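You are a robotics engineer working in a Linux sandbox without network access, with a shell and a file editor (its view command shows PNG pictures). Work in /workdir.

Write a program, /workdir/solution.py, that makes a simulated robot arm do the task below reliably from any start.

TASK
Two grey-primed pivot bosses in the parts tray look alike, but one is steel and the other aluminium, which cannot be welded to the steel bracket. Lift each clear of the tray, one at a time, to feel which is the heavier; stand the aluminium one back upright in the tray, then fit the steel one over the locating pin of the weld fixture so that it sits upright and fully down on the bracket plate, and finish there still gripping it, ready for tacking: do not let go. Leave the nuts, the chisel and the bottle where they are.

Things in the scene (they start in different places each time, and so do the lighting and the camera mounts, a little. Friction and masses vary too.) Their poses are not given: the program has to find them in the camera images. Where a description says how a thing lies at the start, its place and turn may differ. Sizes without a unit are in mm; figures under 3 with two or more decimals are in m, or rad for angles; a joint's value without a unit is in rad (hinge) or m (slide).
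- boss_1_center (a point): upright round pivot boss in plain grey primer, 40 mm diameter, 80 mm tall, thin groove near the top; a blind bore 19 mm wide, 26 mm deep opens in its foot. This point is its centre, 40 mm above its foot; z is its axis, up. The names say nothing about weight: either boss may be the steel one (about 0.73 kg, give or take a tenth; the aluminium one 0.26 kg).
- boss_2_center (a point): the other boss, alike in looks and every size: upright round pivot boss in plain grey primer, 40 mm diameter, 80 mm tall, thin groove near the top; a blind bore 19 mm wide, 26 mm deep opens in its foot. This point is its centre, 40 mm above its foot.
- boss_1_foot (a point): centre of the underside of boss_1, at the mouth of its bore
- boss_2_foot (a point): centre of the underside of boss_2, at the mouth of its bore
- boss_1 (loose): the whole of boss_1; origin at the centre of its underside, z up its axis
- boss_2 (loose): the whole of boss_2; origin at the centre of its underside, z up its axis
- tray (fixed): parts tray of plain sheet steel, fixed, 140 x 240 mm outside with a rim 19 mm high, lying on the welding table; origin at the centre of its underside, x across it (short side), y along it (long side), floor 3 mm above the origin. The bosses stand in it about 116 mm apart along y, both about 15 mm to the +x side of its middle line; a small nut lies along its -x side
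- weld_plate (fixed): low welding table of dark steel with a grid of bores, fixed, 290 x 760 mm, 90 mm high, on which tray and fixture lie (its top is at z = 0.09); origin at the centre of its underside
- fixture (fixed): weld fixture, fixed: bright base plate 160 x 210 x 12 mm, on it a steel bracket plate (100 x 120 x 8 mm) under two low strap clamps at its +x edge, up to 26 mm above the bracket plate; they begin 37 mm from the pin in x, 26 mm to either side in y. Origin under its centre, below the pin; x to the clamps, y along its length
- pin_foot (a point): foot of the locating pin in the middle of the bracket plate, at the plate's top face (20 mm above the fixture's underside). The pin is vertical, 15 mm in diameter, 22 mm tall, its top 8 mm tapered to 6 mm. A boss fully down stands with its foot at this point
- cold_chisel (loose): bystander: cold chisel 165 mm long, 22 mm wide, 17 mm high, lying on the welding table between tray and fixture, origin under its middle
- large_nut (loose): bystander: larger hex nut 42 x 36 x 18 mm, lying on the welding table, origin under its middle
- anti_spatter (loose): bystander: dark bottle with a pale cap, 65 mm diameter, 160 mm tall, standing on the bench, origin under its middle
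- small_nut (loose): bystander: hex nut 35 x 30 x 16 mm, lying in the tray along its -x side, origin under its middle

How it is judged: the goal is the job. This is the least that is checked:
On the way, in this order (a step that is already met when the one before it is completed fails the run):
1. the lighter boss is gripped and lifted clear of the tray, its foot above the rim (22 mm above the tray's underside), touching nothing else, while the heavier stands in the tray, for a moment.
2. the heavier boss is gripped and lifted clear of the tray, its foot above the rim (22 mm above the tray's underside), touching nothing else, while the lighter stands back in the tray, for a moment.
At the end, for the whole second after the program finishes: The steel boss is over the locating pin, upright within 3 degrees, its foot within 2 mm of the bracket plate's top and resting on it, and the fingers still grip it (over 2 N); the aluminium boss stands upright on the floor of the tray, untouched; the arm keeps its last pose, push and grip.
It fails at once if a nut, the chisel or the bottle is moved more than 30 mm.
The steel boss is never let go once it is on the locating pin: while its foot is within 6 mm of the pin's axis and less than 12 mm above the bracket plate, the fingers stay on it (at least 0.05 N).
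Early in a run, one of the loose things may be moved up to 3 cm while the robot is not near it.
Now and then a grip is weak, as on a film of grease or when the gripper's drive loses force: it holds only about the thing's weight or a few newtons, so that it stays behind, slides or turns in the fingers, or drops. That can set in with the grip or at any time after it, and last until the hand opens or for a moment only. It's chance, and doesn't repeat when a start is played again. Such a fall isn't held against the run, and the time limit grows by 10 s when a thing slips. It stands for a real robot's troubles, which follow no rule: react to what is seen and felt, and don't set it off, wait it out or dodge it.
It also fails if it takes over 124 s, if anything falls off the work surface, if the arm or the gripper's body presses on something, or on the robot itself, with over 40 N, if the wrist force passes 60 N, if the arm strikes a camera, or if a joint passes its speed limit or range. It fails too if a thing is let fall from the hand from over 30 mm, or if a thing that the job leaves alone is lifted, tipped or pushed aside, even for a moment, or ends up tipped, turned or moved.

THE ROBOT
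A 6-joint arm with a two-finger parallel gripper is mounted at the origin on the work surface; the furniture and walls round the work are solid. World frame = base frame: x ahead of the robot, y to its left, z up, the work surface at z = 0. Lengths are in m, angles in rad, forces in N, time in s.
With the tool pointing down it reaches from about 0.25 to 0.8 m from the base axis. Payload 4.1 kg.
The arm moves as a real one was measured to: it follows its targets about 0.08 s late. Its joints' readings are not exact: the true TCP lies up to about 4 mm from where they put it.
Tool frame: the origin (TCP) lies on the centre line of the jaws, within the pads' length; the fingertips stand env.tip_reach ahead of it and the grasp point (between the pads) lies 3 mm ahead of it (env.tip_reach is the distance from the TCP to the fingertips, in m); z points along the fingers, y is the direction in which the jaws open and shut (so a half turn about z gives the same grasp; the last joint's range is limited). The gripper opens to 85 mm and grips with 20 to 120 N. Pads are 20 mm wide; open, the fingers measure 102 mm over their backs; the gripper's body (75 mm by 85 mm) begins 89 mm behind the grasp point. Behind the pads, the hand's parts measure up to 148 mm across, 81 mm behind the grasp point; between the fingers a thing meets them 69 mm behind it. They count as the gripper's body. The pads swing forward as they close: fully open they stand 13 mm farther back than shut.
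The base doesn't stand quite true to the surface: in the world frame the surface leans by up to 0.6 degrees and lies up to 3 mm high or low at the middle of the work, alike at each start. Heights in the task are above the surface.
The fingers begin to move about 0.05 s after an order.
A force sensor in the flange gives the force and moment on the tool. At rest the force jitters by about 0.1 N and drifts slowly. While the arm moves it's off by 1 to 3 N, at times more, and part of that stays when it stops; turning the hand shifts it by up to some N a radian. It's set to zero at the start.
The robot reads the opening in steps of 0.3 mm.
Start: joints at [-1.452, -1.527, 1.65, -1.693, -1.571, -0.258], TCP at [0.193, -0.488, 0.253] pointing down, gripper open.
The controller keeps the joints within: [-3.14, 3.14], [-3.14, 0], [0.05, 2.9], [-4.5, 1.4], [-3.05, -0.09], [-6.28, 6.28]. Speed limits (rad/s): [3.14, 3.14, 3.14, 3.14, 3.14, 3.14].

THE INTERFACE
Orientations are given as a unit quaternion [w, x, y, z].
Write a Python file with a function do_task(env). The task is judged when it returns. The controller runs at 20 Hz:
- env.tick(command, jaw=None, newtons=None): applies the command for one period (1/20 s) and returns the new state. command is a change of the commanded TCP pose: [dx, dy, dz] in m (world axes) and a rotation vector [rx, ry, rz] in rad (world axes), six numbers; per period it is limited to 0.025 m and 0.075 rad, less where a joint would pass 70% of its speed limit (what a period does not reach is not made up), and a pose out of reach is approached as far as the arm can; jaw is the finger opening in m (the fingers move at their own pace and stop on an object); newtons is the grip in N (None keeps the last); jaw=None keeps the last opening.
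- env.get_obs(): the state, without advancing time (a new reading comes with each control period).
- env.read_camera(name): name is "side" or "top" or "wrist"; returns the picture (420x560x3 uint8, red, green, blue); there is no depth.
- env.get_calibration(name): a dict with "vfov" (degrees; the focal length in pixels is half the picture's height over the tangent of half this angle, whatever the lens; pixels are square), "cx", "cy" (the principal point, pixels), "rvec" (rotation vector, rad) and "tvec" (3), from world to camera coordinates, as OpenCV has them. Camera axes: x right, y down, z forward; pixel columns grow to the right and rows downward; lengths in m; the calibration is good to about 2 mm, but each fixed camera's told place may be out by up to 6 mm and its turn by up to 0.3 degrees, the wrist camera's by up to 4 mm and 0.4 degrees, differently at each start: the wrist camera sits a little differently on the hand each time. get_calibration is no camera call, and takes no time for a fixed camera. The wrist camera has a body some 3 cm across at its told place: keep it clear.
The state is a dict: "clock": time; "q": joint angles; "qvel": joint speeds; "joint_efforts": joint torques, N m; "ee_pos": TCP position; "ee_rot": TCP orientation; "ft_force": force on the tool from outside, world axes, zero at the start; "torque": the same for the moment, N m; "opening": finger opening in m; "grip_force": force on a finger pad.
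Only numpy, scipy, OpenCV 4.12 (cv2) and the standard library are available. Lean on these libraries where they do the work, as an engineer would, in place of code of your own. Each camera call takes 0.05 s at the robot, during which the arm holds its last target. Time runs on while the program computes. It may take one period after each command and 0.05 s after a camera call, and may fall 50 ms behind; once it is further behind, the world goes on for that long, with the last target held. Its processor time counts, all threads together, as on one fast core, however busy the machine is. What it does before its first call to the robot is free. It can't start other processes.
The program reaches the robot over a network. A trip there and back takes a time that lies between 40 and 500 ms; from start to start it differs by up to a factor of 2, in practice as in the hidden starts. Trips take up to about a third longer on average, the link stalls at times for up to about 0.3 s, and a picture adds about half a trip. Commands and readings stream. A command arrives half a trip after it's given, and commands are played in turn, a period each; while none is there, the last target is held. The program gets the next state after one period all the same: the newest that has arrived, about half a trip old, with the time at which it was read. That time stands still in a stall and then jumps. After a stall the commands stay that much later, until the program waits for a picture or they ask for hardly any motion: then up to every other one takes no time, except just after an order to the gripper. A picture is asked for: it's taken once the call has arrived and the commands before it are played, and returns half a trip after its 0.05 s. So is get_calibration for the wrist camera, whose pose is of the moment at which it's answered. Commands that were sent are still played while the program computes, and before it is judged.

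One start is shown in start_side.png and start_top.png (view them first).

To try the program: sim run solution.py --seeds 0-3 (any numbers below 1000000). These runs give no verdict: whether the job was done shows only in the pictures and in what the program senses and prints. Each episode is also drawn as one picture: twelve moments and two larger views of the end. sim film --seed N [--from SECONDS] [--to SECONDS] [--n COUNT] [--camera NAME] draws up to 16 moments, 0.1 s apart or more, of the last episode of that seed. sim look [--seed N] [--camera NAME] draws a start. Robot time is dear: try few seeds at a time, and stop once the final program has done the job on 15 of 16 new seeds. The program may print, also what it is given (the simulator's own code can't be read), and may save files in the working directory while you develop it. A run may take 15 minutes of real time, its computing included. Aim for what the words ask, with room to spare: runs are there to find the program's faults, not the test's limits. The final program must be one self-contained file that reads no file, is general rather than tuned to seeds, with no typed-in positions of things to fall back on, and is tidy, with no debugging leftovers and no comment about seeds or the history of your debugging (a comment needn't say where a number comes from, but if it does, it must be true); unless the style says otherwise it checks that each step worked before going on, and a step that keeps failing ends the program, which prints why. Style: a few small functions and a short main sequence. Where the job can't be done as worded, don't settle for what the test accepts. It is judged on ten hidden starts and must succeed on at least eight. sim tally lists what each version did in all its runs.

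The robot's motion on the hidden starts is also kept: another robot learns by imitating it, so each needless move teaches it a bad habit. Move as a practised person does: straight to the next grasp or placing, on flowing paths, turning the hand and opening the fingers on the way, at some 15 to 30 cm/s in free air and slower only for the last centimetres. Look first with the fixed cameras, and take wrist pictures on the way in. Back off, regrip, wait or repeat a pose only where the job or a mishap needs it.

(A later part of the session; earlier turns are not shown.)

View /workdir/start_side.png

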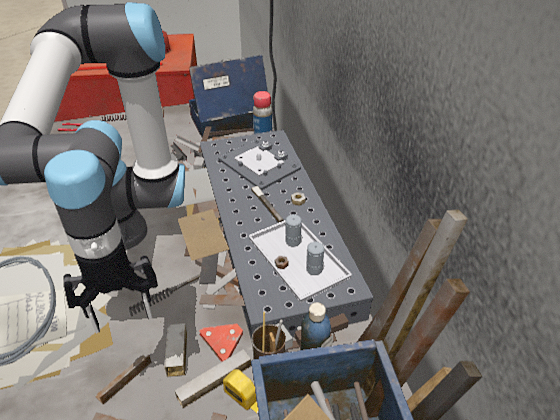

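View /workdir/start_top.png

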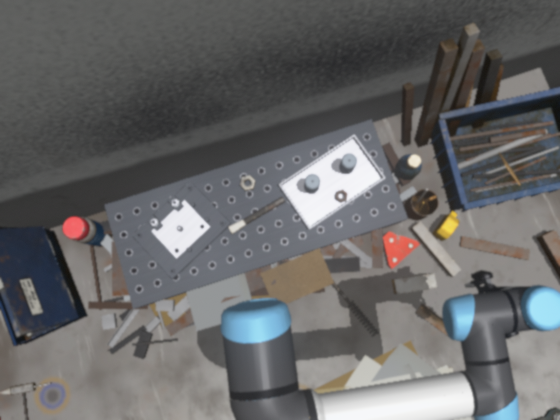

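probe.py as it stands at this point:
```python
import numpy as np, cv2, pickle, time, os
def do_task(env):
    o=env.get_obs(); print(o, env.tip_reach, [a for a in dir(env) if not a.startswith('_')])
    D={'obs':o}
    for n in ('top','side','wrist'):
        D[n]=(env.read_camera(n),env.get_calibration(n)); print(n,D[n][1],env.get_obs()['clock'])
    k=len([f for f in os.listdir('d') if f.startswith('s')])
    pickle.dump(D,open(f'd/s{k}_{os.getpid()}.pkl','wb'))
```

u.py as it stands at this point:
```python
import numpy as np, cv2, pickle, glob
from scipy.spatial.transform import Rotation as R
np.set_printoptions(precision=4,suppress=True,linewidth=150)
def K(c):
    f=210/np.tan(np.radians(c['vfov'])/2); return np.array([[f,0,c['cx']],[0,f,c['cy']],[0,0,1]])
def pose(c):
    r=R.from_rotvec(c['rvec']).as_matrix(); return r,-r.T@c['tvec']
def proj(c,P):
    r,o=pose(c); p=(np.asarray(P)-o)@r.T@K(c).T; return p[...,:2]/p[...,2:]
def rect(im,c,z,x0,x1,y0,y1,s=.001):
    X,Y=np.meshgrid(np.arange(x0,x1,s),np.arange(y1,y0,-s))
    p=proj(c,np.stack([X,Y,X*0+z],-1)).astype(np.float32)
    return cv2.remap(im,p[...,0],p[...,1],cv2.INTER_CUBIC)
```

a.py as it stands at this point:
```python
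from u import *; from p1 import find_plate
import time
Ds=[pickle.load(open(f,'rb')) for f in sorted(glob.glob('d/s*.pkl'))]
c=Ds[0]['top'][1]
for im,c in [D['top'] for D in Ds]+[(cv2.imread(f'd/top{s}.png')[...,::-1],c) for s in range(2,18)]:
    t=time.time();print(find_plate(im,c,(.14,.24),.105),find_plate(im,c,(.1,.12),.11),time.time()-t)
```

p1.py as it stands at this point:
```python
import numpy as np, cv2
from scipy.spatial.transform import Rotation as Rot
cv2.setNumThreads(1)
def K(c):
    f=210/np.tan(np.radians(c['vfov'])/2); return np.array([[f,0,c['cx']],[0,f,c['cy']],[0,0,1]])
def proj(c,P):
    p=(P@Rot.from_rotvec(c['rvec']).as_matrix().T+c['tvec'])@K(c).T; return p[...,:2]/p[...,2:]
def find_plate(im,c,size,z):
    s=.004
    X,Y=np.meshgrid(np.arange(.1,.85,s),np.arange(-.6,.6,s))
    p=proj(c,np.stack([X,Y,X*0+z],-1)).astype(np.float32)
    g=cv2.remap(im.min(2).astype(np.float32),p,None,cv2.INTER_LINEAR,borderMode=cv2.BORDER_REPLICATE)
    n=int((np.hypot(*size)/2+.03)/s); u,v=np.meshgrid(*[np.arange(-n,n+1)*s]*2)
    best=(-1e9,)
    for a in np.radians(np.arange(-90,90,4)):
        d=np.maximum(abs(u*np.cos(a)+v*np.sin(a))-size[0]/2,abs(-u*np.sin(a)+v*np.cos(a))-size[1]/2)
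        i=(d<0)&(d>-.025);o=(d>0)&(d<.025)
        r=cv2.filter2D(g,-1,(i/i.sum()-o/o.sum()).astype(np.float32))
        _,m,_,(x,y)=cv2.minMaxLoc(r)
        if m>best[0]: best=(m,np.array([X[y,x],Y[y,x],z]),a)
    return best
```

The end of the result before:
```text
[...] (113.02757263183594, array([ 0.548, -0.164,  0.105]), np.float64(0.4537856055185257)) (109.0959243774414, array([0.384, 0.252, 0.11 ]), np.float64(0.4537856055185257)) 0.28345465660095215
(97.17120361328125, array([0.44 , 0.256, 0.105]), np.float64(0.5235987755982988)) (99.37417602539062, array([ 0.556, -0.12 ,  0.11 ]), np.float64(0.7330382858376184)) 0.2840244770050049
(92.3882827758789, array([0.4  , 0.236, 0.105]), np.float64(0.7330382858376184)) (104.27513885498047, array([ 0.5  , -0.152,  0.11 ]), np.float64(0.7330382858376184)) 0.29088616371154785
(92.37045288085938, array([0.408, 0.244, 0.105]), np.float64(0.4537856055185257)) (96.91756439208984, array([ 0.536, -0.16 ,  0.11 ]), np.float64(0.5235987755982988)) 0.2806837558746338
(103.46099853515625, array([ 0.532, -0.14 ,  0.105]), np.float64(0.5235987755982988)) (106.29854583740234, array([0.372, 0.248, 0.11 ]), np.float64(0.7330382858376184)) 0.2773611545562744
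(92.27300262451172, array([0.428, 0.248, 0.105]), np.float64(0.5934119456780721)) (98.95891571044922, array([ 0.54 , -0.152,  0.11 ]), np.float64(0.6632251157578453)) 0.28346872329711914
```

```bash
cd /workdir; cat p1.py > probe.py; cat >> probe.py <<'E'
import pickle,os
def do_task(env):
    o=env.get_obs(); pos=o['ee_pos'].copy(); R0=Rot.from_quat(o['ee_rot'],scalar_first=True); S={'p':pos,'R':R0}
    L=[];pics=[]
    def go(p,yaw):
        R1=Rot.from_euler('z',yaw-np.pi/2)*Rot.from_euler('x',np.pi); d=p-S['p']; w=(R1*S['R'].inv()).as_rotvec()
        n=int(20*max(np.linalg.norm(d)/.22,.6)); t=np.linspace(0,1,n+1); s=t*t*(3-2*t)
        for k in np.diff(s): L.append(env.tick(np.r_[d*k,w*k]))
        S['p']=p;S['R']=R1
    def pic(n='wrist'):
        a=env.get_obs();im=env.read_camera(n);b=env.get_obs();c=env.get_calibration(n);pics.append((n,im,c,b,env.get_obs()))
        print(a['clock'],b['clock'],a['ee_pos']-S['p'],b['ee_pos']-S['p'],env.get_obs()['ee_pos']-S['p'],b['ft_force'])
    pic('top');im,c=pics[0][1:3]
    _,T,a=find_plate(im,c,(.14,.24),.105);_,F,b=find_plate(im,c,(.1,.12),.11)
    ex=np.array([np.cos(a),np.sin(a),0]);ey=np.array([-np.sin(a),np.cos(a),0])
    go(T+.015*ex-.058*ey+[0,0,.16],a);pic()
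    go(T+.015*ex-.058*ey+[0,0,.11],a);pic()
    go(T+.015*ex+.058*ey+[0,0,.11],a);pic()
    go(F+.03*ey+[0,0,.13],a);pic()
    pickle.dump((pics,L),open(f'd/w{os.getpid()}.pkl','wb'))
E
sim run probe.py --seeds 11; sim run probe.py --seeds 12; cat > a.py <<'E'
from u import *
rows=[np.hstack([p[1] for p in pickle.load(open(f,'rb'))[0][2:]]) for f in sorted(glob.glob('d/w*.pkl'))]
cv2.imwrite('v.png',np.vstack(rows)[...,::-1])
E
python3 a.py
```

View /workdir/v.png

```text
seed 11: ran (11.53 s, 0.27 s of it while the program computed)
  peaks (forces smoothed over 0.04 s; joint_speed as a share of its limit): {'wrist_N': 1.64, 'joint_speed': 0.3}
  printed:
    0.0 0.35 [0. 0. 0.] [-4.07183292e-07  3.41422077e-06 -1.19970318e-06] [-4.07183292e-07  3.41422077e-06 -1.19970318e-06] [-0.06116434  0.03101407 -0.08879506]
    3.8167 4.3083 [-0.00983971 -0.02464254 -0.00044537] [-9.71801690e-06  2.23360172e-05 -2.89622771e-05] [-1.45090114e-07  9.58169259e-06 -4.92307479e-06] [ 0.43899539 -0.68425375  0.54808348]
    5.2083 5.6917 [1.14583773e-04 2.49733024e-05 3.33237968e-02] [-2.59395707e-05  1.72506307e-06 -3.31075625e-05] [-3.70268838e-06  3.60838547e-06 -4.42906794e-06] [ 0.78827152 -0.53595288  0.66749087]
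    6.5833 7.0667 [ 3.87356005e-02 -6.67933108e-02 -6.29255642e-05] [-5.68336010e-05  7.64442688e-05  9.78566958e-06] [-3.14382916e-06  8.17996380e-06 -6.78335713e-06] [ 0.19923379 -0.05706521  0.37168662]
    9.3167 9.8083 [-0.00683018  0.04051958 -0.00238242] [-1.61664275e-05 -2.99201892e-05 -4.02433525e-05] [-4.06280878e-06  3.46018028e-06 -6.75731309e-06] [0.67431392 0.54541755 1.13601952]
seed 11 drawn, picture: /workdir/pics/film_3_11.png
1 run
seed 12: ran (11.41 s, 0.28 s of it while the program computed)
  peaks (forces smoothed over 0.04 s; joint_speed as a share of its limit): {'wrist_N': 1.65, 'joint_speed': 0.22}
  printed:
    0.0 0.4333 [0. 0. 0.] [-5.38271157e-06 -6.30297189e-06  5.86841018e-06] [-5.38271157e-06 -6.30297189e-06  5.86841018e-06] [-0.08397533  0.12760331  0.25430651]
    2.8 3.4333 [-0.04931839 -0.03368844 -0.00148728] [ 1.29867859e-05  2.60969049e-05 -2.26054857e-05] [-8.92329036e-07  3.48387402e-07 -7.65203153e-07] [-1.52560572 -0.0275978   0.05633121]
    4.4 5.025 [ 1.16106187e-04 -8.19392478e-05  4.28829499e-02] [-1.06083154e-05  2.70363677e-06 -2.32118803e-05] [-4.38407088e-06 -6.07406243e-06  2.22778348e-06] [-1.26155383 -0.34213207  0.36059296]
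    6.0 6.625 [ 0.04375348 -0.08990078 -0.00020676] [5.77559186e-06 5.52365498e-05 7.82709442e-05] [-1.55889254e-06  2.32444932e-06 -2.12959086e-07] [-0.66949689 -0.81491345 -0.10895894]
    8.925 9.5417 [ 0.02646497 -0.05700873 -0.00365365] [-2.11807866e-05  2.00605086e-05 -3.63560422e-06] [-4.77202666e-06 -7.71876653e-07  1.02088044e-06] [-0.53142894 -0.59255823 -0.07313589]
seed 12 drawn, picture: /workdir/pics/film_4_12.png
1 run
```

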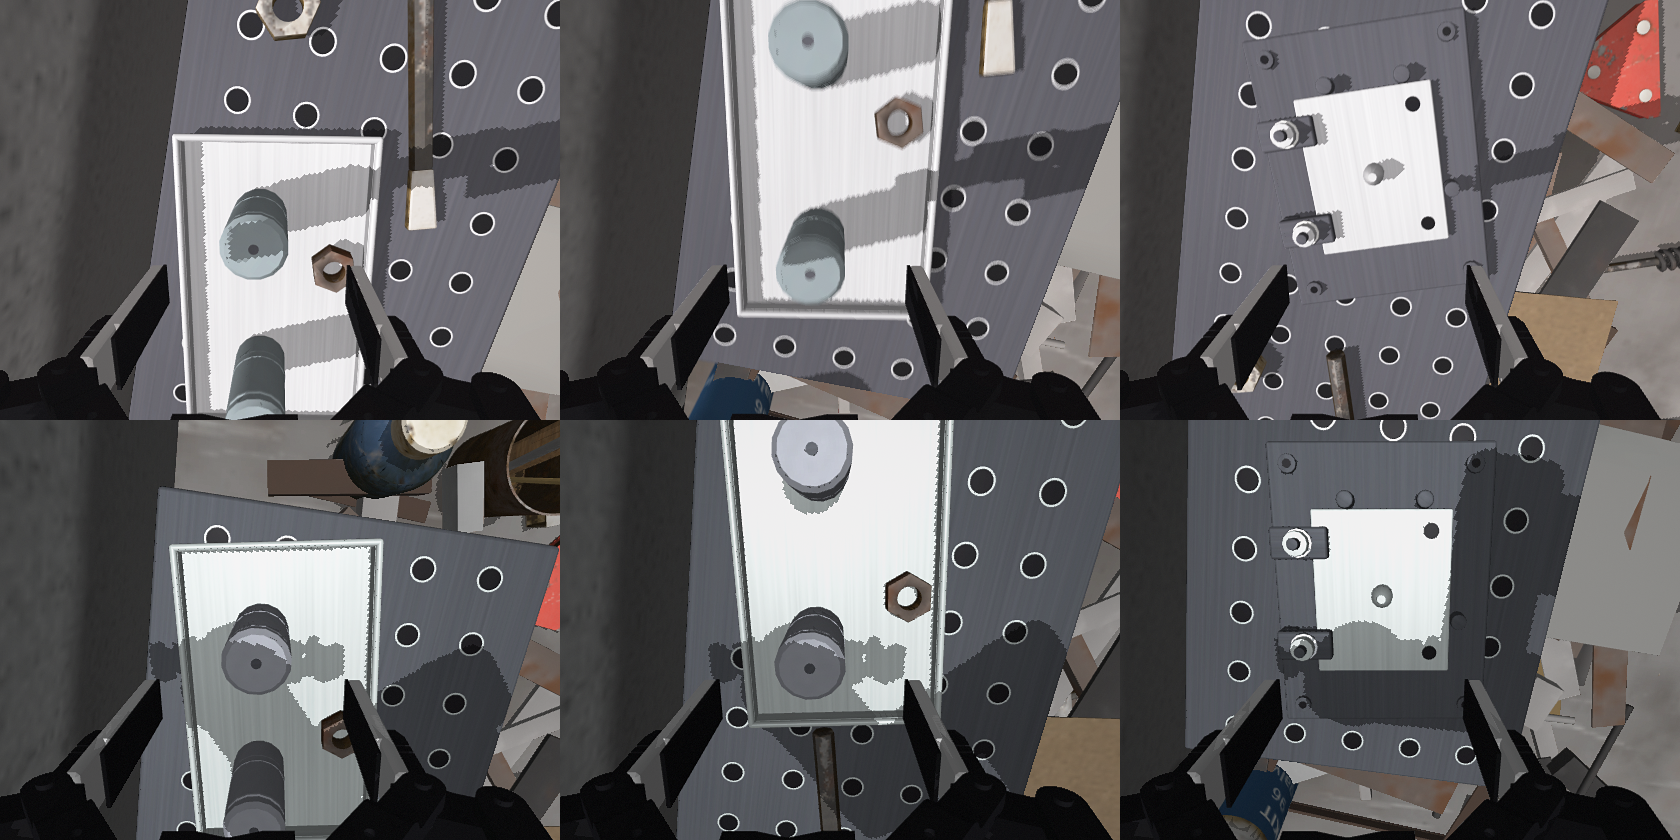

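```bash
cd /workdir; cat > a.py <<'E'
from u import *
P=[pickle.load(open(f,'rb'))[0] for f in sorted(glob.glob('d/w*.pkl'))]
z=lambda im,x,y,r=70:cv2.resize(im[y-r:y+r,x-r:x+r],(560,560),interpolation=cv2.INTER_CUBIC)
cv2.imwrite('v.png',np.vstack([np.hstack([z(p[1][1],255,220),z(p[2][1],255,235),z(p[4][1],255,170,100)]) for p in P])[...,::-1])
E
python3 a.py
```

View /workdir/v.png

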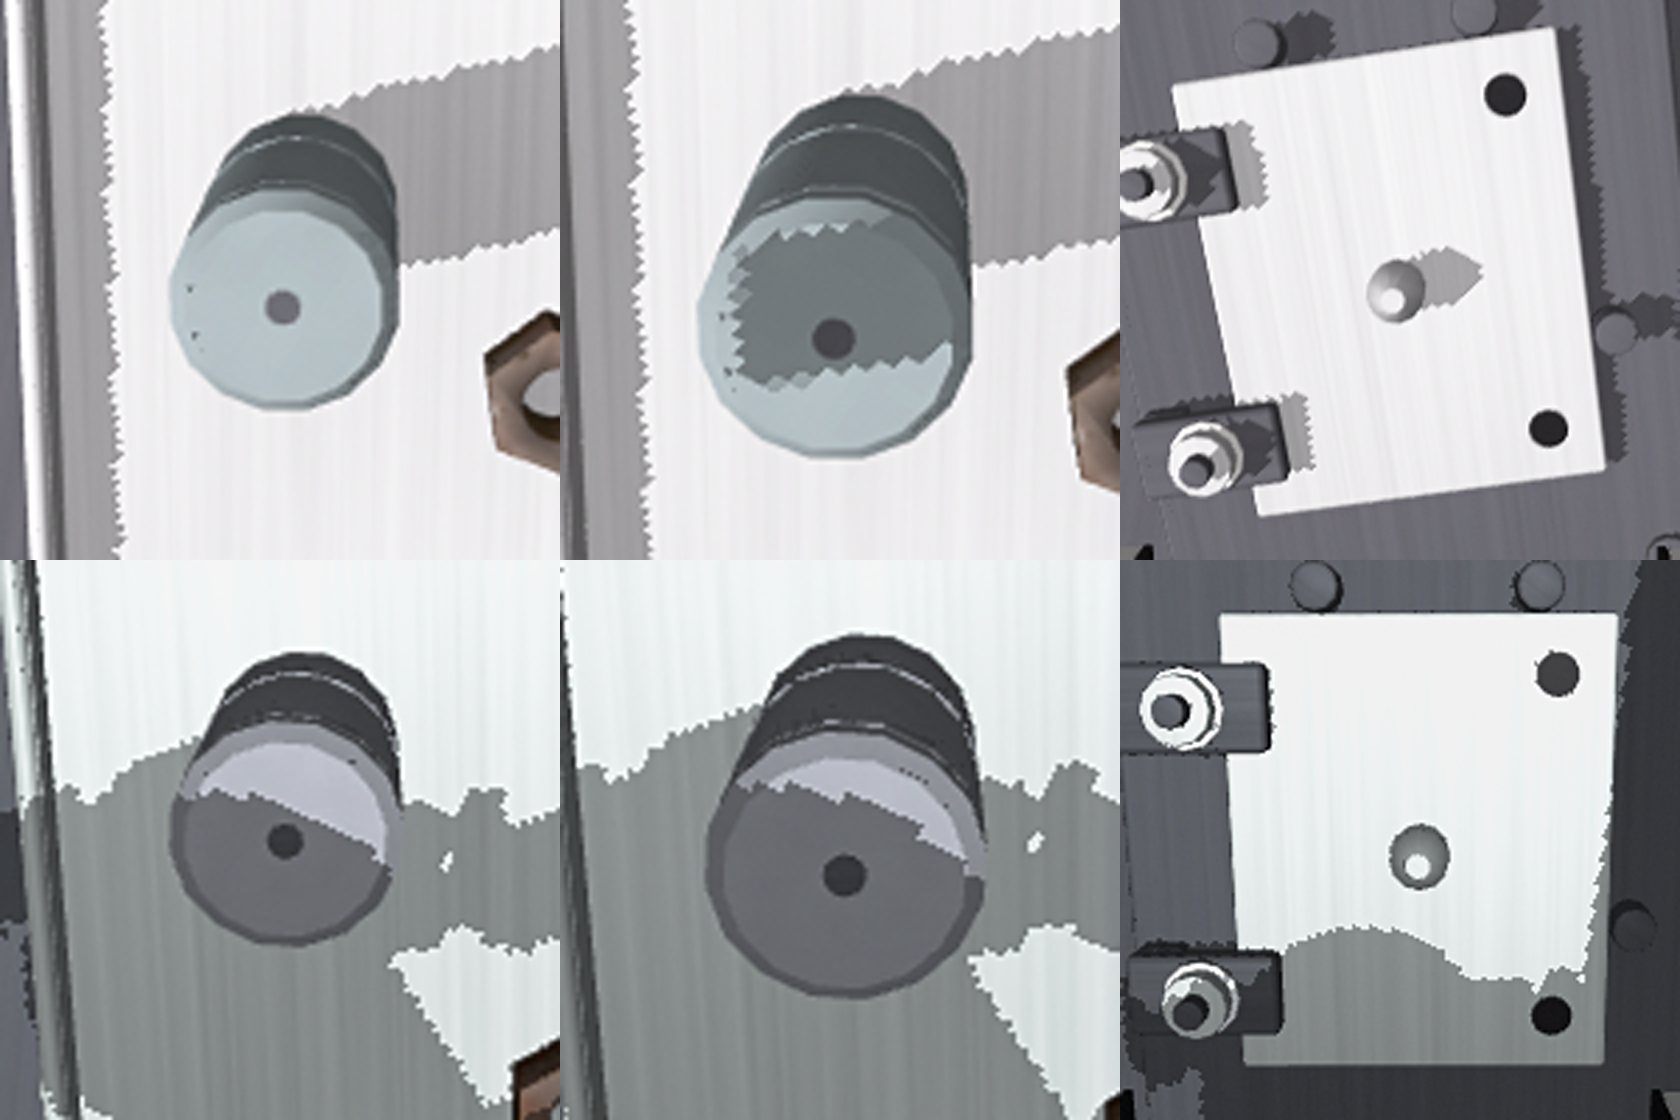

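```bash
cd /workdir; cat > vis.py <<'E'
import cv2
import numpy as np
from scipy.optimize import least_squares
from scipy.spatial.transform import Rotation

cv2.setNumThreads(1)

UP = np.array([0.0, 0.0, 1.0])
BOSS_RADIUS, BOSS_HEIGHT, CHAMFER, DOT_RADIUS = 0.020, 0.080, 0.002, 0.003
TRAY_SIZE, TRAY_FLOOR = (0.140, 0.240), 0.093
PLATE_SIZE, PLATE_TOP = (0.100, 0.120), 0.110


def heading(yaw):
    return np.array([np.cos(yaw), np.sin(yaw), 0.0])


class View:
    """A picture and the pose (camera to world) of the camera that took it."""

    def __init__(self, picture, lens, turn, place):
        self.picture = picture.astype(np.float32)
        self.focal = picture.shape[0] / 2 / np.tan(np.radians(lens["vfov"]) / 2)
        self.centre = np.array([lens["cx"], lens["cy"]])
        self.turn, self.place = turn.as_matrix(), place

    def project(self, points):
        local = (points - self.place) @ self.turn
        return self.focal * local[..., :2] / local[..., 2:] + self.centre

    def sample(self, pixels):
        return cv2.remap(self.picture, pixels.astype(np.float32), None, cv2.INTER_LINEAR,
                         borderMode=cv2.BORDER_REPLICATE)

    def plan(self, middle, reach, step):
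        """The picture as it falls on a level square about `middle`, and that square's points."""
        points = middle + grid(reach, step)
        return self.sample(self.project(points)), points


def grid(reach, step):
    ticks = np.arange(-round(reach / step), round(reach / step) + 1) * step
    x, y = np.meshgrid(ticks, ticks)
    return np.dstack([x, y, 0 * x])


def fit_outline(view, outline, start, slack, windows):
    """Fit outline(pose) -> (points, outward normals) to the picture's edges.

    Returns the pose and, for each point, whether it lies on an edge."""
    pose = start
    for window in windows:
        points, normals = outline(pose)
        pixels = view.project(points)
        along = view.project(points + 1e-4 * np.cross(UP, normals)) - pixels
        across = along[:, ::-1] * [1, -1] / np.linalg.norm(along, axis=1, keepdims=True)
        offsets = np.arange(-window - 1, window + 1.01, 0.25)
        strip = view.sample(pixels[:, None] + offsets[:, None] * across[:, None])
        slope = np.linalg.norm(strip[:, 8:] - strip[:, :-8], axis=2) ** 2
        slope = cv2.GaussianBlur(slope, (0, 1), 3)
        best = slope.argmax(axis=1)
        found = (slope.max(axis=1) > 8 ** 2) & (best > 0) & (best < slope.shape[1] - 1)
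        edges = pixels + offsets[best + 4, None] * across

        def misfit(p):
            gaps = ((view.project(outline(p)[0]) - edges) * across).sum(axis=1)
            return np.r_[gaps * found, (p - start) / slack]

        fit = least_squares(misfit, pose, loss="cauchy", f_scale=window / 5, x_scale=slack, max_nfev=12)
        pose = fit.x
    return pose, found & (abs(fit.fun[:len(found)]) < 1)
E
cat > a.py <<'E'
from u import *; from vis import *
import time
def mk(im,c):
    r=R.from_rotvec(c['rvec']).inv(); return View(im,c,r,-r.apply(c['tvec']))
def circle(radius,angles,z=0):
    n=np.c_[np.cos(angles),np.sin(angles),0*angles]; return radius*n+z*UP,n
def spot_boss(view,guess,reach,depths):
    step=.0007
    g=grid(.023,step); r=np.linalg.norm(g,axis=2); 
    ring=lambda R_:(lambda k:k/k.sum())(np.exp(-((r-R_)/step)**2))
    kernel=(ring(.0197)*.7+.3*ring(DOT_RADIUS))*np.exp(2j*np.arctan2(g[...,1],g[...,0]))
    best=(-1,None)
    for d in depths:
        im,pts=view.plan(guess+d*UP,reach+.023,step)
        im=np.log(im+20); gr=cv2.Sobel(im,-1,1,0)+1j*cv2.Sobel(im,-1,0,1)
        e=(gr**2).sum(2); e/=abs(e)+.25
        s=cv2.filter2D(e.real,-1,kernel.real)+cv2.filter2D(e.imag,-1,kernel.imag)
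        i=np.unravel_index(s.argmax(),s.shape)
        best=max(best,(s[i],pts[i]),key=lambda b:b[0])
    return best
if __name__=='__main__':
  rows=[]
  for f in sorted(glob.glob('d/w*.pkl')):
    P=pickle.load(open(f,'rb'))[0]; row=[]
    for n,im,c,o,_ in P[1:4]:
        v=mk(im,c); t=time.time()
        s,top=spot_boss(v,np.r_[o['ee_pos'][:2],.171],.045,[-.008,0,.008]); t1=time.time()
        face=np.arctan2(*(v.place-top)[1::-1])
        a,an=circle(.0197,np.linspace(0,2*np.pi,64,endpoint=False),-.002); b,bn=circle(.003,np.linspace(0,2*np.pi,16,endpoint=False)); cc,cn=circle(.0197,face+np.linspace(-.9,.9,24),-.080)
        M=np.vstack([a,b,cc]);N=np.vstack([an,bn,cn])
        ol=lambda p:(R.from_rotvec([p[3],p[4],0]).apply(M)+p[:3],N)
        p,ok=fit_outline(v,ol,np.r_[top+.002*(v.place-top)/(v.place-top)[2],0,0],np.array([.02,.02,.02,.1,.1]),(4,2,1.5))
        print(round(s,2),top,p[:3],np.degrees(p[3:]),ok[:64].mean(),ok[64:80].mean(),ok[80:].mean(),t1-t,time.time()-t1)
        px=v.project(ol(p)[0]);x,y=px[:64].mean(0).astype(int);x-=70;y-=90
        z=cv2.resize(im[y:y+140,x:x+140],(560,560),interpolation=cv2.INTER_CUBIC)
        for q,k in zip(px,ok): cv2.circle(z,tuple(((q-[x,y]+.5)*4).astype(int)),2,(0,255,0) if k else (255,0,0),-1)
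        row.append(z)
    rows.append(np.hstack(row))
    n,im,c,o,_=P[4];v=mk(im,c)
    from p1 import find_plate
    _,F,b=find_plate(P[0][1],P[0][2],(.1,.12),.11)
    t=np.linspace(-.9,.9,25);one=t*0+1
    M=np.vstack([np.c_[s*one,t,0*t] for s in(1,-1)]+[np.c_[t,s*one,0*t] for s in(1,-1)])*[.05,.06,0]; N=np.repeat([[1,0,0],[-1,0,0],[0,1,0],[0,-1,0]],25,0)
    ol=lambda p:(R.from_rotvec(p[3]*UP).apply(M)+p[:3],R.from_rotvec(p[3]*UP).apply(N))
    p,ok=fit_outline(v,ol,np.r_[F,b],np.array([.05,.05,.02,.5]),(18,8,3,2))
    print(F,b,p,ok.reshape(4,-1).mean(1), v.project(p[:3]+.022*UP))
  cv2.imwrite('v.png',np.vstack(rows)[...,::-1])
E
python3 a.py
```

View /workdir/v.png

```text
0.77 [0.4601 0.1747 0.171 ] [0.4601 0.1753 0.1703] [1.0379 0.7825] 0.921875 0.9375 1.0 0.028285503387451172 0.01446080207824707
0.71 [0.4594 0.1747 0.163 ] [0.4595 0.1738 0.1665] [1.0334 0.867 ] 0.90625 0.6875 0.9166666666666666 0.0239713191986084 0.009870052337646484
0.62 [0.3964 0.2864 0.171 ] [0.3961 0.2873 0.1705] [-0.5429 -3.4955] 0.59375 0.5625 0.125 0.023813247680664062 0.011874675750732422
[ 0.488 -0.18   0.11 ] 0.6632251157578453 [ 0.4927 -0.1766  0.105   0.6666] [0.72 1.   1.   1.  ] [251.958  177.1821]
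0.73 [ 0.5831 -0.2283  0.171 ] [ 0.5828 -0.2284  0.1715] [1.1935 0.3743] 0.859375 0.9375 1.0 0.021272897720336914 0.008606672286987305
0.71 [ 0.581  -0.2305  0.171 ] [ 0.5809 -0.2299  0.1695] [1.2919 0.4018] 0.90625 0.75 1.0 0.021363496780395508 0.007387638092041016
0.76 [ 0.5323 -0.1226  0.171 ] [ 0.5323 -0.1224  0.1719] [1.3085 0.3253] 0.90625 0.6875 1.0 0.020242929458618164 0.008329391479492188
[0.364 0.236 0.11 ] 0.4537856055185257 [0.363  0.2364 0.1115 0.4557] [0.68 0.92 1.   1.  ] [260.8805 179.272 ]
```

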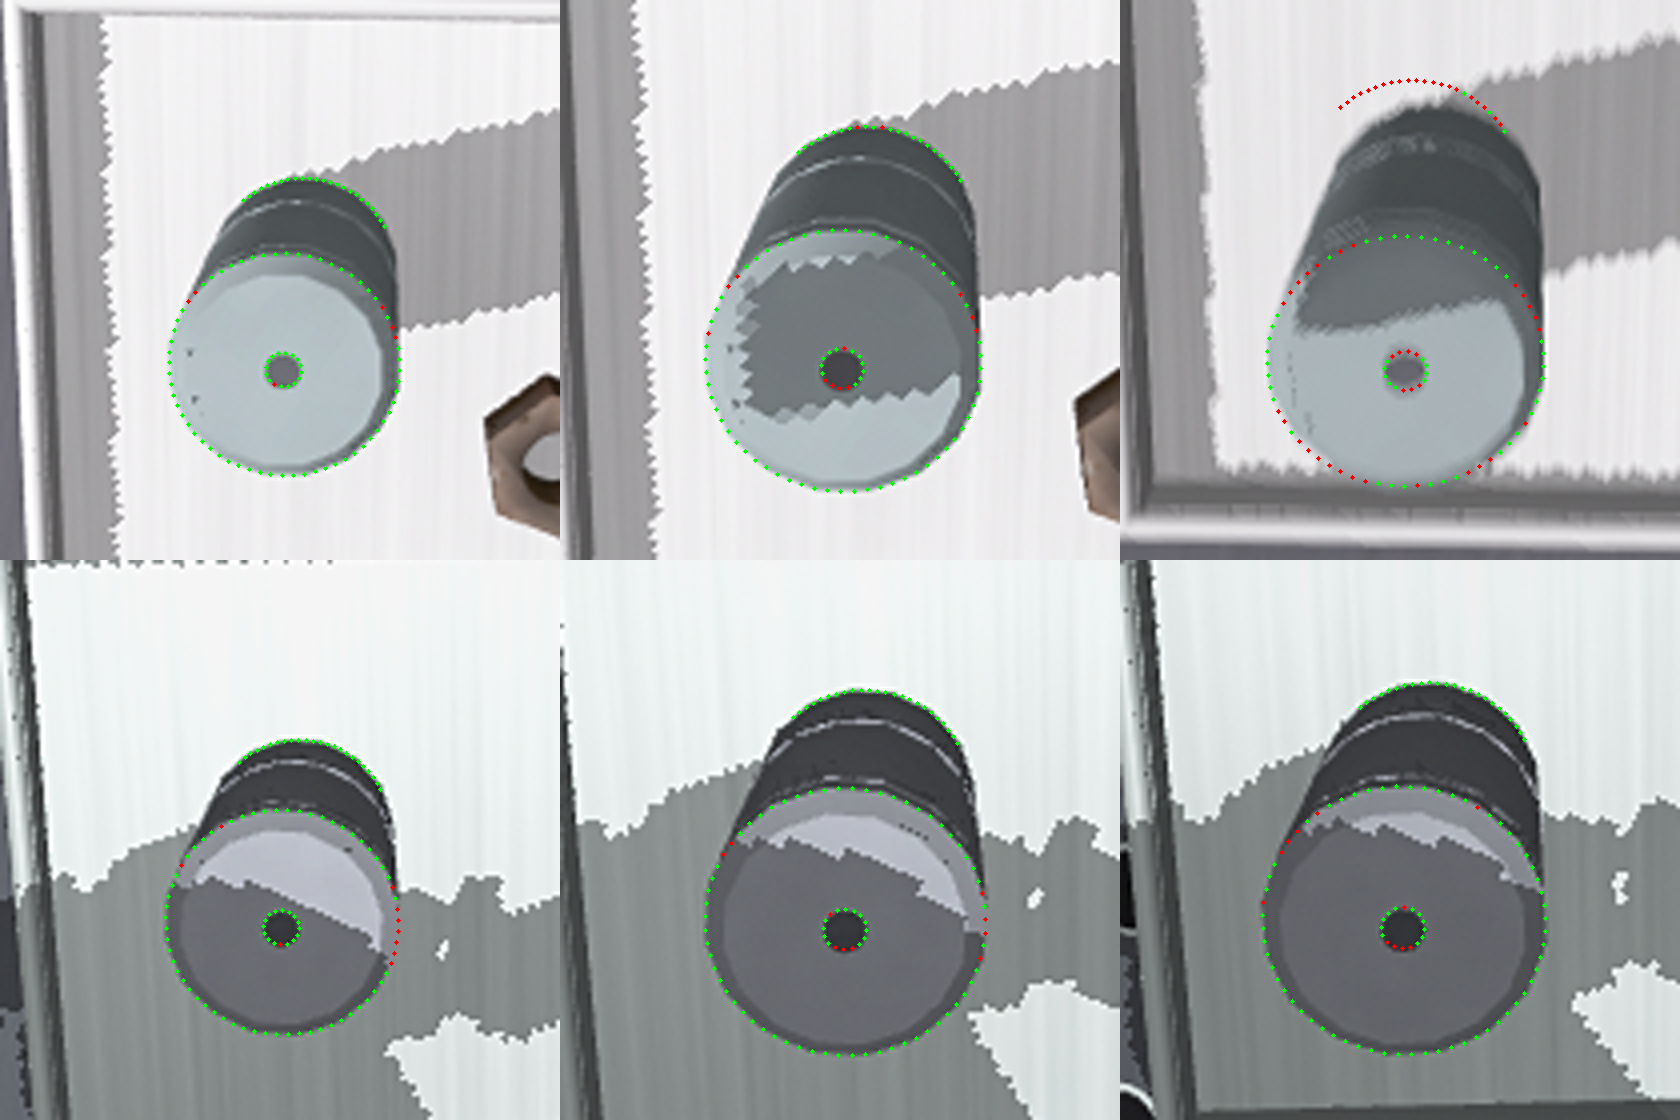

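```bash
cd /workdir; cat > solution.py <<'E'
"""Weigh two bosses by hand, put the aluminium one back and seat the steel one on the pin."""
from collections import namedtuple

import cv2
import numpy as np
from scipy.optimize import least_squares
from scipy.spatial.transform import Rotation

cv2.setNumThreads(1)

UP = np.array([0.0, 0.0, 1.0])
PERIOD = 0.05

BOSS_RADIUS, BOSS_HEIGHT, CHAMFER, DOT_RADIUS = 0.0197, 0.080, 0.003, 0.003
TRAY_SIZE, TRAY_FLOOR, BOSS_SPACING = (0.140, 0.240), 0.093, 0.116
PLATE_SIZE, PLATE_TOP, PIN_HEIGHT = (0.100, 0.120), 0.110, 0.022

OPEN, GRIP = 0.085, 30.0
GRASP_HEIGHT = 0.052    # TCP above the boss's foot
HOVER_HEIGHT = 0.120    # TCP above the foot when looking at a boss
LIFT = 0.035            # foot above the tray's floor when weighing
TRIES = 4

Boss = namedtuple("Boss", "foot axis")


class Failure(Exception):
    """A step that cannot be completed."""


def heading(yaw):
    return np.array([np.cos(yaw), np.sin(yaw), 0.0])


def grid(reach, step):
    ticks = np.arange(-round(reach / step), round(reach / step) + 1) * step
    x, y = np.meshgrid(ticks, ticks)
    return np.dstack([x, y, 0 * x])


def camera_pose(calibration):
    turn = Rotation.from_rotvec(calibration["rvec"]).inv()
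    return turn, -turn.apply(calibration["tvec"])


class View:
    """A picture and the pose (camera to world) of the camera that took it."""

    def __init__(self, picture, lens, turn, place):
        self.picture = picture.astype(np.float32)
        self.focal = picture.shape[0] / 2 / np.tan(np.radians(lens["vfov"]) / 2)
        self.centre = np.array([lens["cx"], lens["cy"]])
        self.turn, self.place = turn.as_matrix(), place

    def project(self, points):
        local = (points - self.place) @ self.turn
        return self.focal * local[..., :2] / local[..., 2:] + self.centre

    def sample(self, pixels):
        return cv2.remap(self.picture, pixels.astype(np.float32), None, cv2.INTER_LINEAR,
                         borderMode=cv2.BORDER_REPLICATE)


def spot_plate(view, size, height):
    """Centre and yaw of the bright rectangle of this size on a dark ground, within reach."""
    step, band = 0.004, 0.025
    points = grid(0.5, step)[:, 35:-35] + [0.5, 0.0, height]
    plan = view.sample(view.project(points)).min(axis=2)
    patch = grid(np.hypot(*size) / 2 + band, step)
    matches = []
    for yaw in np.radians(np.arange(-90, 90, 4)):
        gap = np.maximum(abs(patch @ heading(yaw)) - size[0] / 2,
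                         abs(patch @ heading(yaw + np.pi / 2)) - size[1] / 2)
        inside, outside = (gap < 0) & (gap > -band), (gap > 0) & (gap < band)
        contrast = cv2.filter2D(plan, -1, inside / inside.sum() - outside / outside.sum())
        _, best, _, (column, row) = cv2.minMaxLoc(contrast)
        matches.append((best, points[row, column], yaw))
    best, centre, yaw = max(matches, key=lambda match: match[0])
    if best < 30:
        raise Failure(f"no bright plate of {size} m in the top picture")
    return centre, yaw


def spot_disc(view, guess, reach, rises):
    """Score and centre of the best match to a boss's top, near `guess` and at these heights above it."""
    step, margin = 0.0007, BOSS_RADIUS + 0.003
    patch = grid(margin, step)
    rim, dot = (np.exp(-((np.linalg.norm(patch, axis=2) - r) / step) ** 2) for r in (BOSS_RADIUS, DOT_RADIUS))
    kernel = (0.7 * rim / rim.sum() + 0.3 * dot / dot.sum()) * np.exp(2j * np.arctan2(patch[..., 1], patch[..., 0]))
    matches = []
    for rise in rises:
        points = grid(reach + margin, step) + guess + rise * UP
        plan = np.log(view.sample(view.project(points)) + 20)
        edges = ((cv2.Sobel(plan, -1, 1, 0) + 1j * cv2.Sobel(plan, -1, 0, 1)) ** 2).sum(axis=2)
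        edges /= abs(edges) + 0.25
        score = cv2.filter2D(edges.real, -1, kernel.real) + cv2.filter2D(edges.imag, -1, kernel.imag)
        _, best, _, (column, row) = cv2.minMaxLoc(score, np.uint8(np.linalg.norm((points - guess)[..., :2], axis=2) < reach))
        matches.append((best, points[row, column]))
    return max(matches, key=lambda match: match[0])


def fit_outline(view, outline, start, slack, windows):
    """Fit outline(pose) -> (points, tangents) to the picture's edges, in ever narrower windows.

    Returns the pose and, for each point, whether it lies on an edge."""
    pose = start
    for window in windows:
        points, tangents = outline(pose)
        pixels = view.project(points)
        along = view.project(points + 1e-4 * tangents) - pixels
        across = along[:, ::-1] * [1, -1] / np.linalg.norm(along, axis=1, keepdims=True)
        offsets = np.arange(-window - 1, window + 1.01, 0.25)
        strip = view.sample(pixels[:, None] + offsets[:, None] * across[:, None])
        slope = cv2.GaussianBlur(((strip[:, 8:] - strip[:, :-8]) ** 2).sum(axis=2), (0, 1), 3)
        best = slope.argmax(axis=1)
        found = (slope.max(axis=1) > 8 ** 2) & (best > 0) & (best < slope.shape[1] - 1)
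        edges = pixels + offsets[best + 4, None] * across

        def misfit(trial):
            gaps = ((view.project(outline(trial)[0]) - edges) * across).sum(axis=1)
            return np.r_[gaps * found, (trial - start) / slack]

        fit = least_squares(misfit, pose, loss="cauchy", f_scale=window / 5, x_scale=slack, max_nfev=12)
        pose = fit.x
    return pose, found & (abs(fit.fun[:len(found)]) < 1)


def find_boss(view, foot, reach, rises):
    """The roughly upright boss near this foot point, from its top rim, centre dot and foot; or None."""
    score, top = spot_disc(view, foot + BOSS_HEIGHT * UP, reach, rises)
    facing = np.arctan2(*(view.place - top)[1::-1])
    angles = np.r_[np.linspace(0, 2 * np.pi, 64), np.linspace(0, 2 * np.pi, 16), facing + np.linspace(-0.9, 0.9, 24)]
    radii = np.repeat([BOSS_RADIUS, DOT_RADIUS, BOSS_RADIUS], [64, 16, 24])
    depths = np.repeat([CHAMFER, 0, BOSS_HEIGHT - 0.001], [64, 16, 24])
    model = np.c_[radii * np.cos(angles), radii * np.sin(angles), -depths]
    tangents = np.c_[-np.sin(angles), np.cos(angles), 0 * angles]

    def outline(pose):
        tilt = Rotation.from_rotvec([*pose[3:], 0])
        return tilt.apply(model) + pose[:3], tilt.apply(tangents)

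    start = np.r_[top + CHAMFER * (view.place - top) / (view.place - top)[2], 0, 0]
    windows = [np.where(depths > CHAMFER, 1, 1)[0] * w for w in (4, 2, 1.5)]
    pose, on_edge = fit_outline(view, outline, start, np.array([0.02, 0.02, 0.02, 0.1, 0.1]), windows)
    print("  boss", round(score, 2), pose[:3].round(4), np.degrees(pose[3:]).round(1), on_edge[:80].mean(), on_edge[80:].mean())
    if score < 0.4 or on_edge.mean() < 0.5:
        return None
    axis = Rotation.from_rotvec([*pose[3:], 0]).apply(UP)
    return Boss(pose[:3] - BOSS_HEIGHT * axis, axis)


def find_pin(view, centre, yaw):
    """The pin's foot, as the middle of the bracket plate's outline; or None."""
    corners = np.array([[1, 1, 0], [-1, 1, 0], [-1, -1, 0], [1, -1, 0]]) * [*PLATE_SIZE, 0] / 2
    sides = np.roll(corners, -1, axis=0) - corners
    model = (corners[:, None] + np.linspace(0.05, 0.95, 25)[:, None] * sides[:, None]).reshape(-1, 3)
    tangents = np.repeat(sides, 25, axis=0)

    def outline(pose):
        turn = Rotation.from_rotvec(pose[3] * UP)
        return turn.apply(model) + pose[:3], turn.apply(tangents)

    pose, on_edge = fit_outline(view, outline, np.r_[centre, yaw], np.array([0.05, 0.05, 0.02, 0.5]), (24, 10, 4, 2))
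    print("  pin", centre, pose.round(4), on_edge.reshape(4, -1).mean(axis=1))
    return pose[:3] if np.sort(on_edge.reshape(4, -1).mean(axis=1))[1] > 0.3 else None


class Arm:
    """The robot, with the pose last commanded."""

    def __init__(self, env):
        self.env = env
        self.lens = env.get_calibration("wrist")
        self.state = env.get_obs()
        self.turn, self.place = self.measured_pose()
        turn, place = camera_pose(self.lens)
        self.mount = self.turn.inv() * turn, self.turn.inv().apply(place - self.place)

    def measured_pose(self):
        return Rotation.from_quat(np.roll(self.state["ee_rot"], -1)), np.array(self.state["ee_pos"])

    def step(self, shift=np.zeros(3), spin=np.zeros(3), jaw=None):
        self.state = self.env.tick(np.r_[shift, spin], jaw, GRIP)
        self.place = self.place + shift
        self.turn = Rotation.from_rotvec(spin) * self.turn

    def move(self, *waypoints, turn=None, speed=0.3, stop=lambda: False):
        """Flow through the waypoints: each leg begins while the one before it dies away."""
        legs = np.diff([self.place, *waypoints], axis=0)
        lengths = np.linalg.norm(legs, axis=1)
        spin = np.zeros(3) if turn is None else (turn * self.turn.inv()).as_rotvec()
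        spans = np.maximum(1.5 * lengths / speed, 0.15 + 2.0 * np.sqrt(lengths))
        spans[-1] = max(spans[-1], 1.5 * np.linalg.norm(spin) / 1.2)
        starts = np.r_[0, np.cumsum(spans[:-1] - 0.5 * np.minimum(spans[:-1], spans[1:]))]
        total = starts[-1] + spans[-1]
        times = np.arange(0, total + PERIOD, PERIOD)[:, None]
        phases = np.clip((times - np.r_[starts, 0]) / np.r_[spans, total], 0, 1)
        for share in np.diff(phases ** 2 * (3 - 2 * phases), axis=0):
            self.step(share[:-1] @ legs, share[-1] * spin)
            if stop():
                return False
        return True

    def rest(self, periods):
        """Hold still; returns the mean force felt."""
        forces = []
        for _ in range(periods):
            self.step()
            forces.append(self.state["ft_force"])
        return np.mean(forces, axis=0)

    def look(self):
        self.rest(3)
        picture = self.env.read_camera("wrist")
        self.state = self.env.get_obs()
        turn, place = self.measured_pose()
        return View(picture, self.lens, turn * self.mount[0], place + turn.apply(self.mount[1]))

    def work_jaws(self, jaw, done):
        for _ in range(60):
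            self.step(jaw=jaw)
            if done(self.state):
                return True
        return False

    def holding(self):
        return abs(self.state["opening"] - 2 * BOSS_RADIUS) < 0.004 and self.state["grip_force"] > 2


def pick(arm, foot, turn):
    hover = foot + HOVER_HEIGHT * UP
    rise = [np.r_[arm.place[:2], hover[2]]] if arm.place[2] < hover[2] - 0.01 else []
    arm.move(*rise, hover, turn=turn)
    boss = find_boss(arm.look(), foot, 0.05, (-0.008, 0, 0.008))
    foot = boss.foot + BOSS_HEIGHT * (boss.axis - UP)
    arm.move(foot + 0.100 * UP, foot + GRASP_HEIGHT * UP, speed=0.2)
    arm.work_jaws(0.0, lambda s: s["grip_force"] > 0.7 * GRIP)
    empty = None
    arm.move(arm.place + LIFT * UP)
    held = find_boss(arm.look(), foot + LIFT * UP, 0.02, np.arange(-0.040, 0.006, 0.005))
    print("held", held.foot - foot, arm.rest(2))
    return foot


def touch_down(arm, drop, hanging):
    arm.move(arm.place - (drop - 0.003) * UP, speed=0.1)
    for _ in range(60):
        arm.step(-0.0002 * UP)
        if arm.state["ft_force"][2] - hanging > 5:
            return True


def do_task(env):
    arm = Arm(env)
    lens = env.get_calibration("top")
    top = View(env.read_camera("top"), lens, *camera_pose(lens))
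    tray, yaw = spot_plate(top, TRAY_SIZE, TRAY_FLOOR + 0.012)
    plate, plate_yaw = spot_plate(top, PLATE_SIZE, PLATE_TOP)
    turn = Rotation.from_euler("xz", [np.pi, yaw - np.pi / 2])
    for side in (-1, 1):
        foot = np.r_[tray[:2], TRAY_FLOOR] + 0.015 * heading(yaw) + side * BOSS_SPACING / 2 * heading(yaw + np.pi / 2)
        foot = pick(arm, foot, turn)
        if side < 0:
            touch_down(arm, LIFT, arm.state["ft_force"][2])
            arm.work_jaws(OPEN, lambda s: s["opening"] > 0.05)
    hover = plate + (0.04 + GRASP_HEIGHT) * UP
    arm.move(foot + 0.155 * UP, np.r_[hover[:2], foot[2] + 0.155], hover)
    view = arm.look()
    held = find_boss(view, arm.place - GRASP_HEIGHT * UP, 0.02, np.arange(-0.040, 0.006, 0.005))
    pin = find_pin(view, plate, plate_yaw)
    hanging = arm.state["ft_force"][2]
    arm.move(arm.place + pin + 0.028 * UP - held.foot)
    touch_down(arm, 0.028, hanging)
    view = arm.look()
    find_boss(view, pin, 0.02, (-0.005, 0, 0.005))
    find_pin(view, plate, plate_yaw)
E
cat > rec.py <<'E'


import pickle as _pk, os as _os, time as _tm
_task = do_task
class _Rec:
    def __init__(s, env): s.e=env; s.tip_reach=env.tip_reach; s.L=[]; s.P=[]; s.C={}; s.c=env.get_obs()['ee_pos'].copy()
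    def get_obs(s): return s.e.get_obs()
    def tick(s,c,jaw=None,newtons=None):
        o=s.e.tick(c,jaw,newtons); s.c=s.c+c[:3]; s.L.append((s.c,jaw,o)); return o
    def read_camera(s,n):
        im=s.e.read_camera(n); s.P.append((n,im,s.e.get_obs(),len(s.L))); print('pic',len(s.P)-1,n,s.e.get_obs()['clock']); return im
    def get_calibration(s,n):
        c=s.e.get_calibration(n); s.C[n]=(c,s.e.get_obs()); return c
def do_task(env):
    r=_Rec(env)
    try: _task(r)
    finally:
        name=f'd/r{_os.getpid()}.pkl'; print('LOG',name); _pk.dump((r.L,r.P,r.C),open(name,'wb'))
E
cat > go.sh <<'E'
cat solution.py rec.py > dev.py; sim run dev.py --seeds $1 | tee -a runs.log
E
bash go.sh 0-1; python3 -c "import matplotlib"
```

```text
seed 0: ran (19.86 s, 0.41 s of it while the program computed)
  peaks (forces smoothed over 0.04 s; joint_speed as a share of its limit): {'wrist_N': 18.43, 'joint_speed': 0.22}
  printed:
    pic 0 top 0.5667
    pic 1 wrist 3.475
      boss 0.62 [ 0.5259 -0.2397  0.1718] [1.2 0.4] 0.8875 0.9166666666666666
    pic 2 wrist 6.1083
      boss 0.51 [ 0.5239 -0.2405  0.2058] [1.3 0.2] 0.7 0.9583333333333334
    held [-0.00233461  0.00104162  0.03406141] [-1.77707576  0.54911139 -3.50809208]
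    pic 3 wrist 9.95
      boss 0.59 [ 0.4681 -0.1388  0.1738] [-0.1 -0.9] 0.9125 0.041666666666666664
    pic 4 wrist 12.5833
      boss 0.48 [ 0.4656 -0.1388  0.2061] [1.3 0.4] 0.7375 1.0
    held [-0.003072    0.00169556  0.0323593 ] [-2.05449028  0.75495258 -6.91912044]
    pic 5 wrist 16.0833
      boss 0.54 [0.3775 0.2717 0.2273] [1.2 0.4] 0.725 1.0
      pin [0.38  0.272 0.11 ] [0.3709 0.273  0.1108 0.5501] [0.08 0.96 0.68 0.64]
    pic 6 wrist 18.4333
      boss 0.49 [0.3728 0.2688 0.1953] [2.9 0.9] 0.3625 0.5416666666666666
      pin [0.38  0.272 0.11 ] [0.3706 0.2727 0.1108 0.5496] [0.16 1.   0.56 0.56]
    LOG d/r1349.pkl
seed 1: ran (23.01 s, 0.42 s of it while the program computed)
  peaks (forces smoothed over 0.04 s; joint_speed as a share of its limit): {'wrist_N': 39.96, 'joint_speed': 0.31}
  printed:
    pic 0 top 0.7917
    pic 1 wrist 5.3917
      boss 0.6 [0.3768 0.202  0.1751] [1.2 0.5] 0.8875 1.0
    pic 2 wrist 8.3083
      boss 0.6 [0.3784 0.2017 0.2106] [-0.7  1.1] 0.6875 0.3333333333333333
    held [ 4.83659701e-05 -1.24790999e-03  3.55916393e-02] [ 0.66752574  0.25825587 -7.22633128]
    pic 3 wrist 12.5833
      boss 0.6 [0.3365 0.3072 0.1756] [1.2 0.4] 0.9 0.9583333333333334
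    pic 4 wrist 15.4583
      boss 0.59 [0.3384 0.3069 0.2113] [-0.9  2. ] 0.6875 0.375
    held [-0.0008688  -0.00155684  0.03576066] [ 0.14177311  0.00846545 -3.02291744]
    pic 5 wrist 19.3333
      boss 0.58 [ 0.49   -0.1244  0.2313] [-1.   1.2] 0.7375 0.375
      pin [ 0.488 -0.124  0.11 ] [ 0.4954 -0.1276  0.1065  0.519 ] [0.2  1.   0.96 0.56]
    pic 6 wrist 21.525
      boss 0.59 [ 0.497  -0.1272  0.1891] [ 0.4 -0. ] 0.8625 0.0
      pin [ 0.488 -0.124  0.11 ] [ 0.4951 -0.1274  0.1065  0.5193] [0.12 1.   0.96 0.52]
    LOG d/r1350.pkl
seed 0 drawn, picture: /workdir/pics/film_6_0.png
seed 1 drawn, picture: /workdir/pics/film_6_1.png
2 run
Traceback (most recent call last):
  File "<string>", line 1, in <module>
    import matplotlib
ModuleNotFoundError: No module named 'matplotlib'
```

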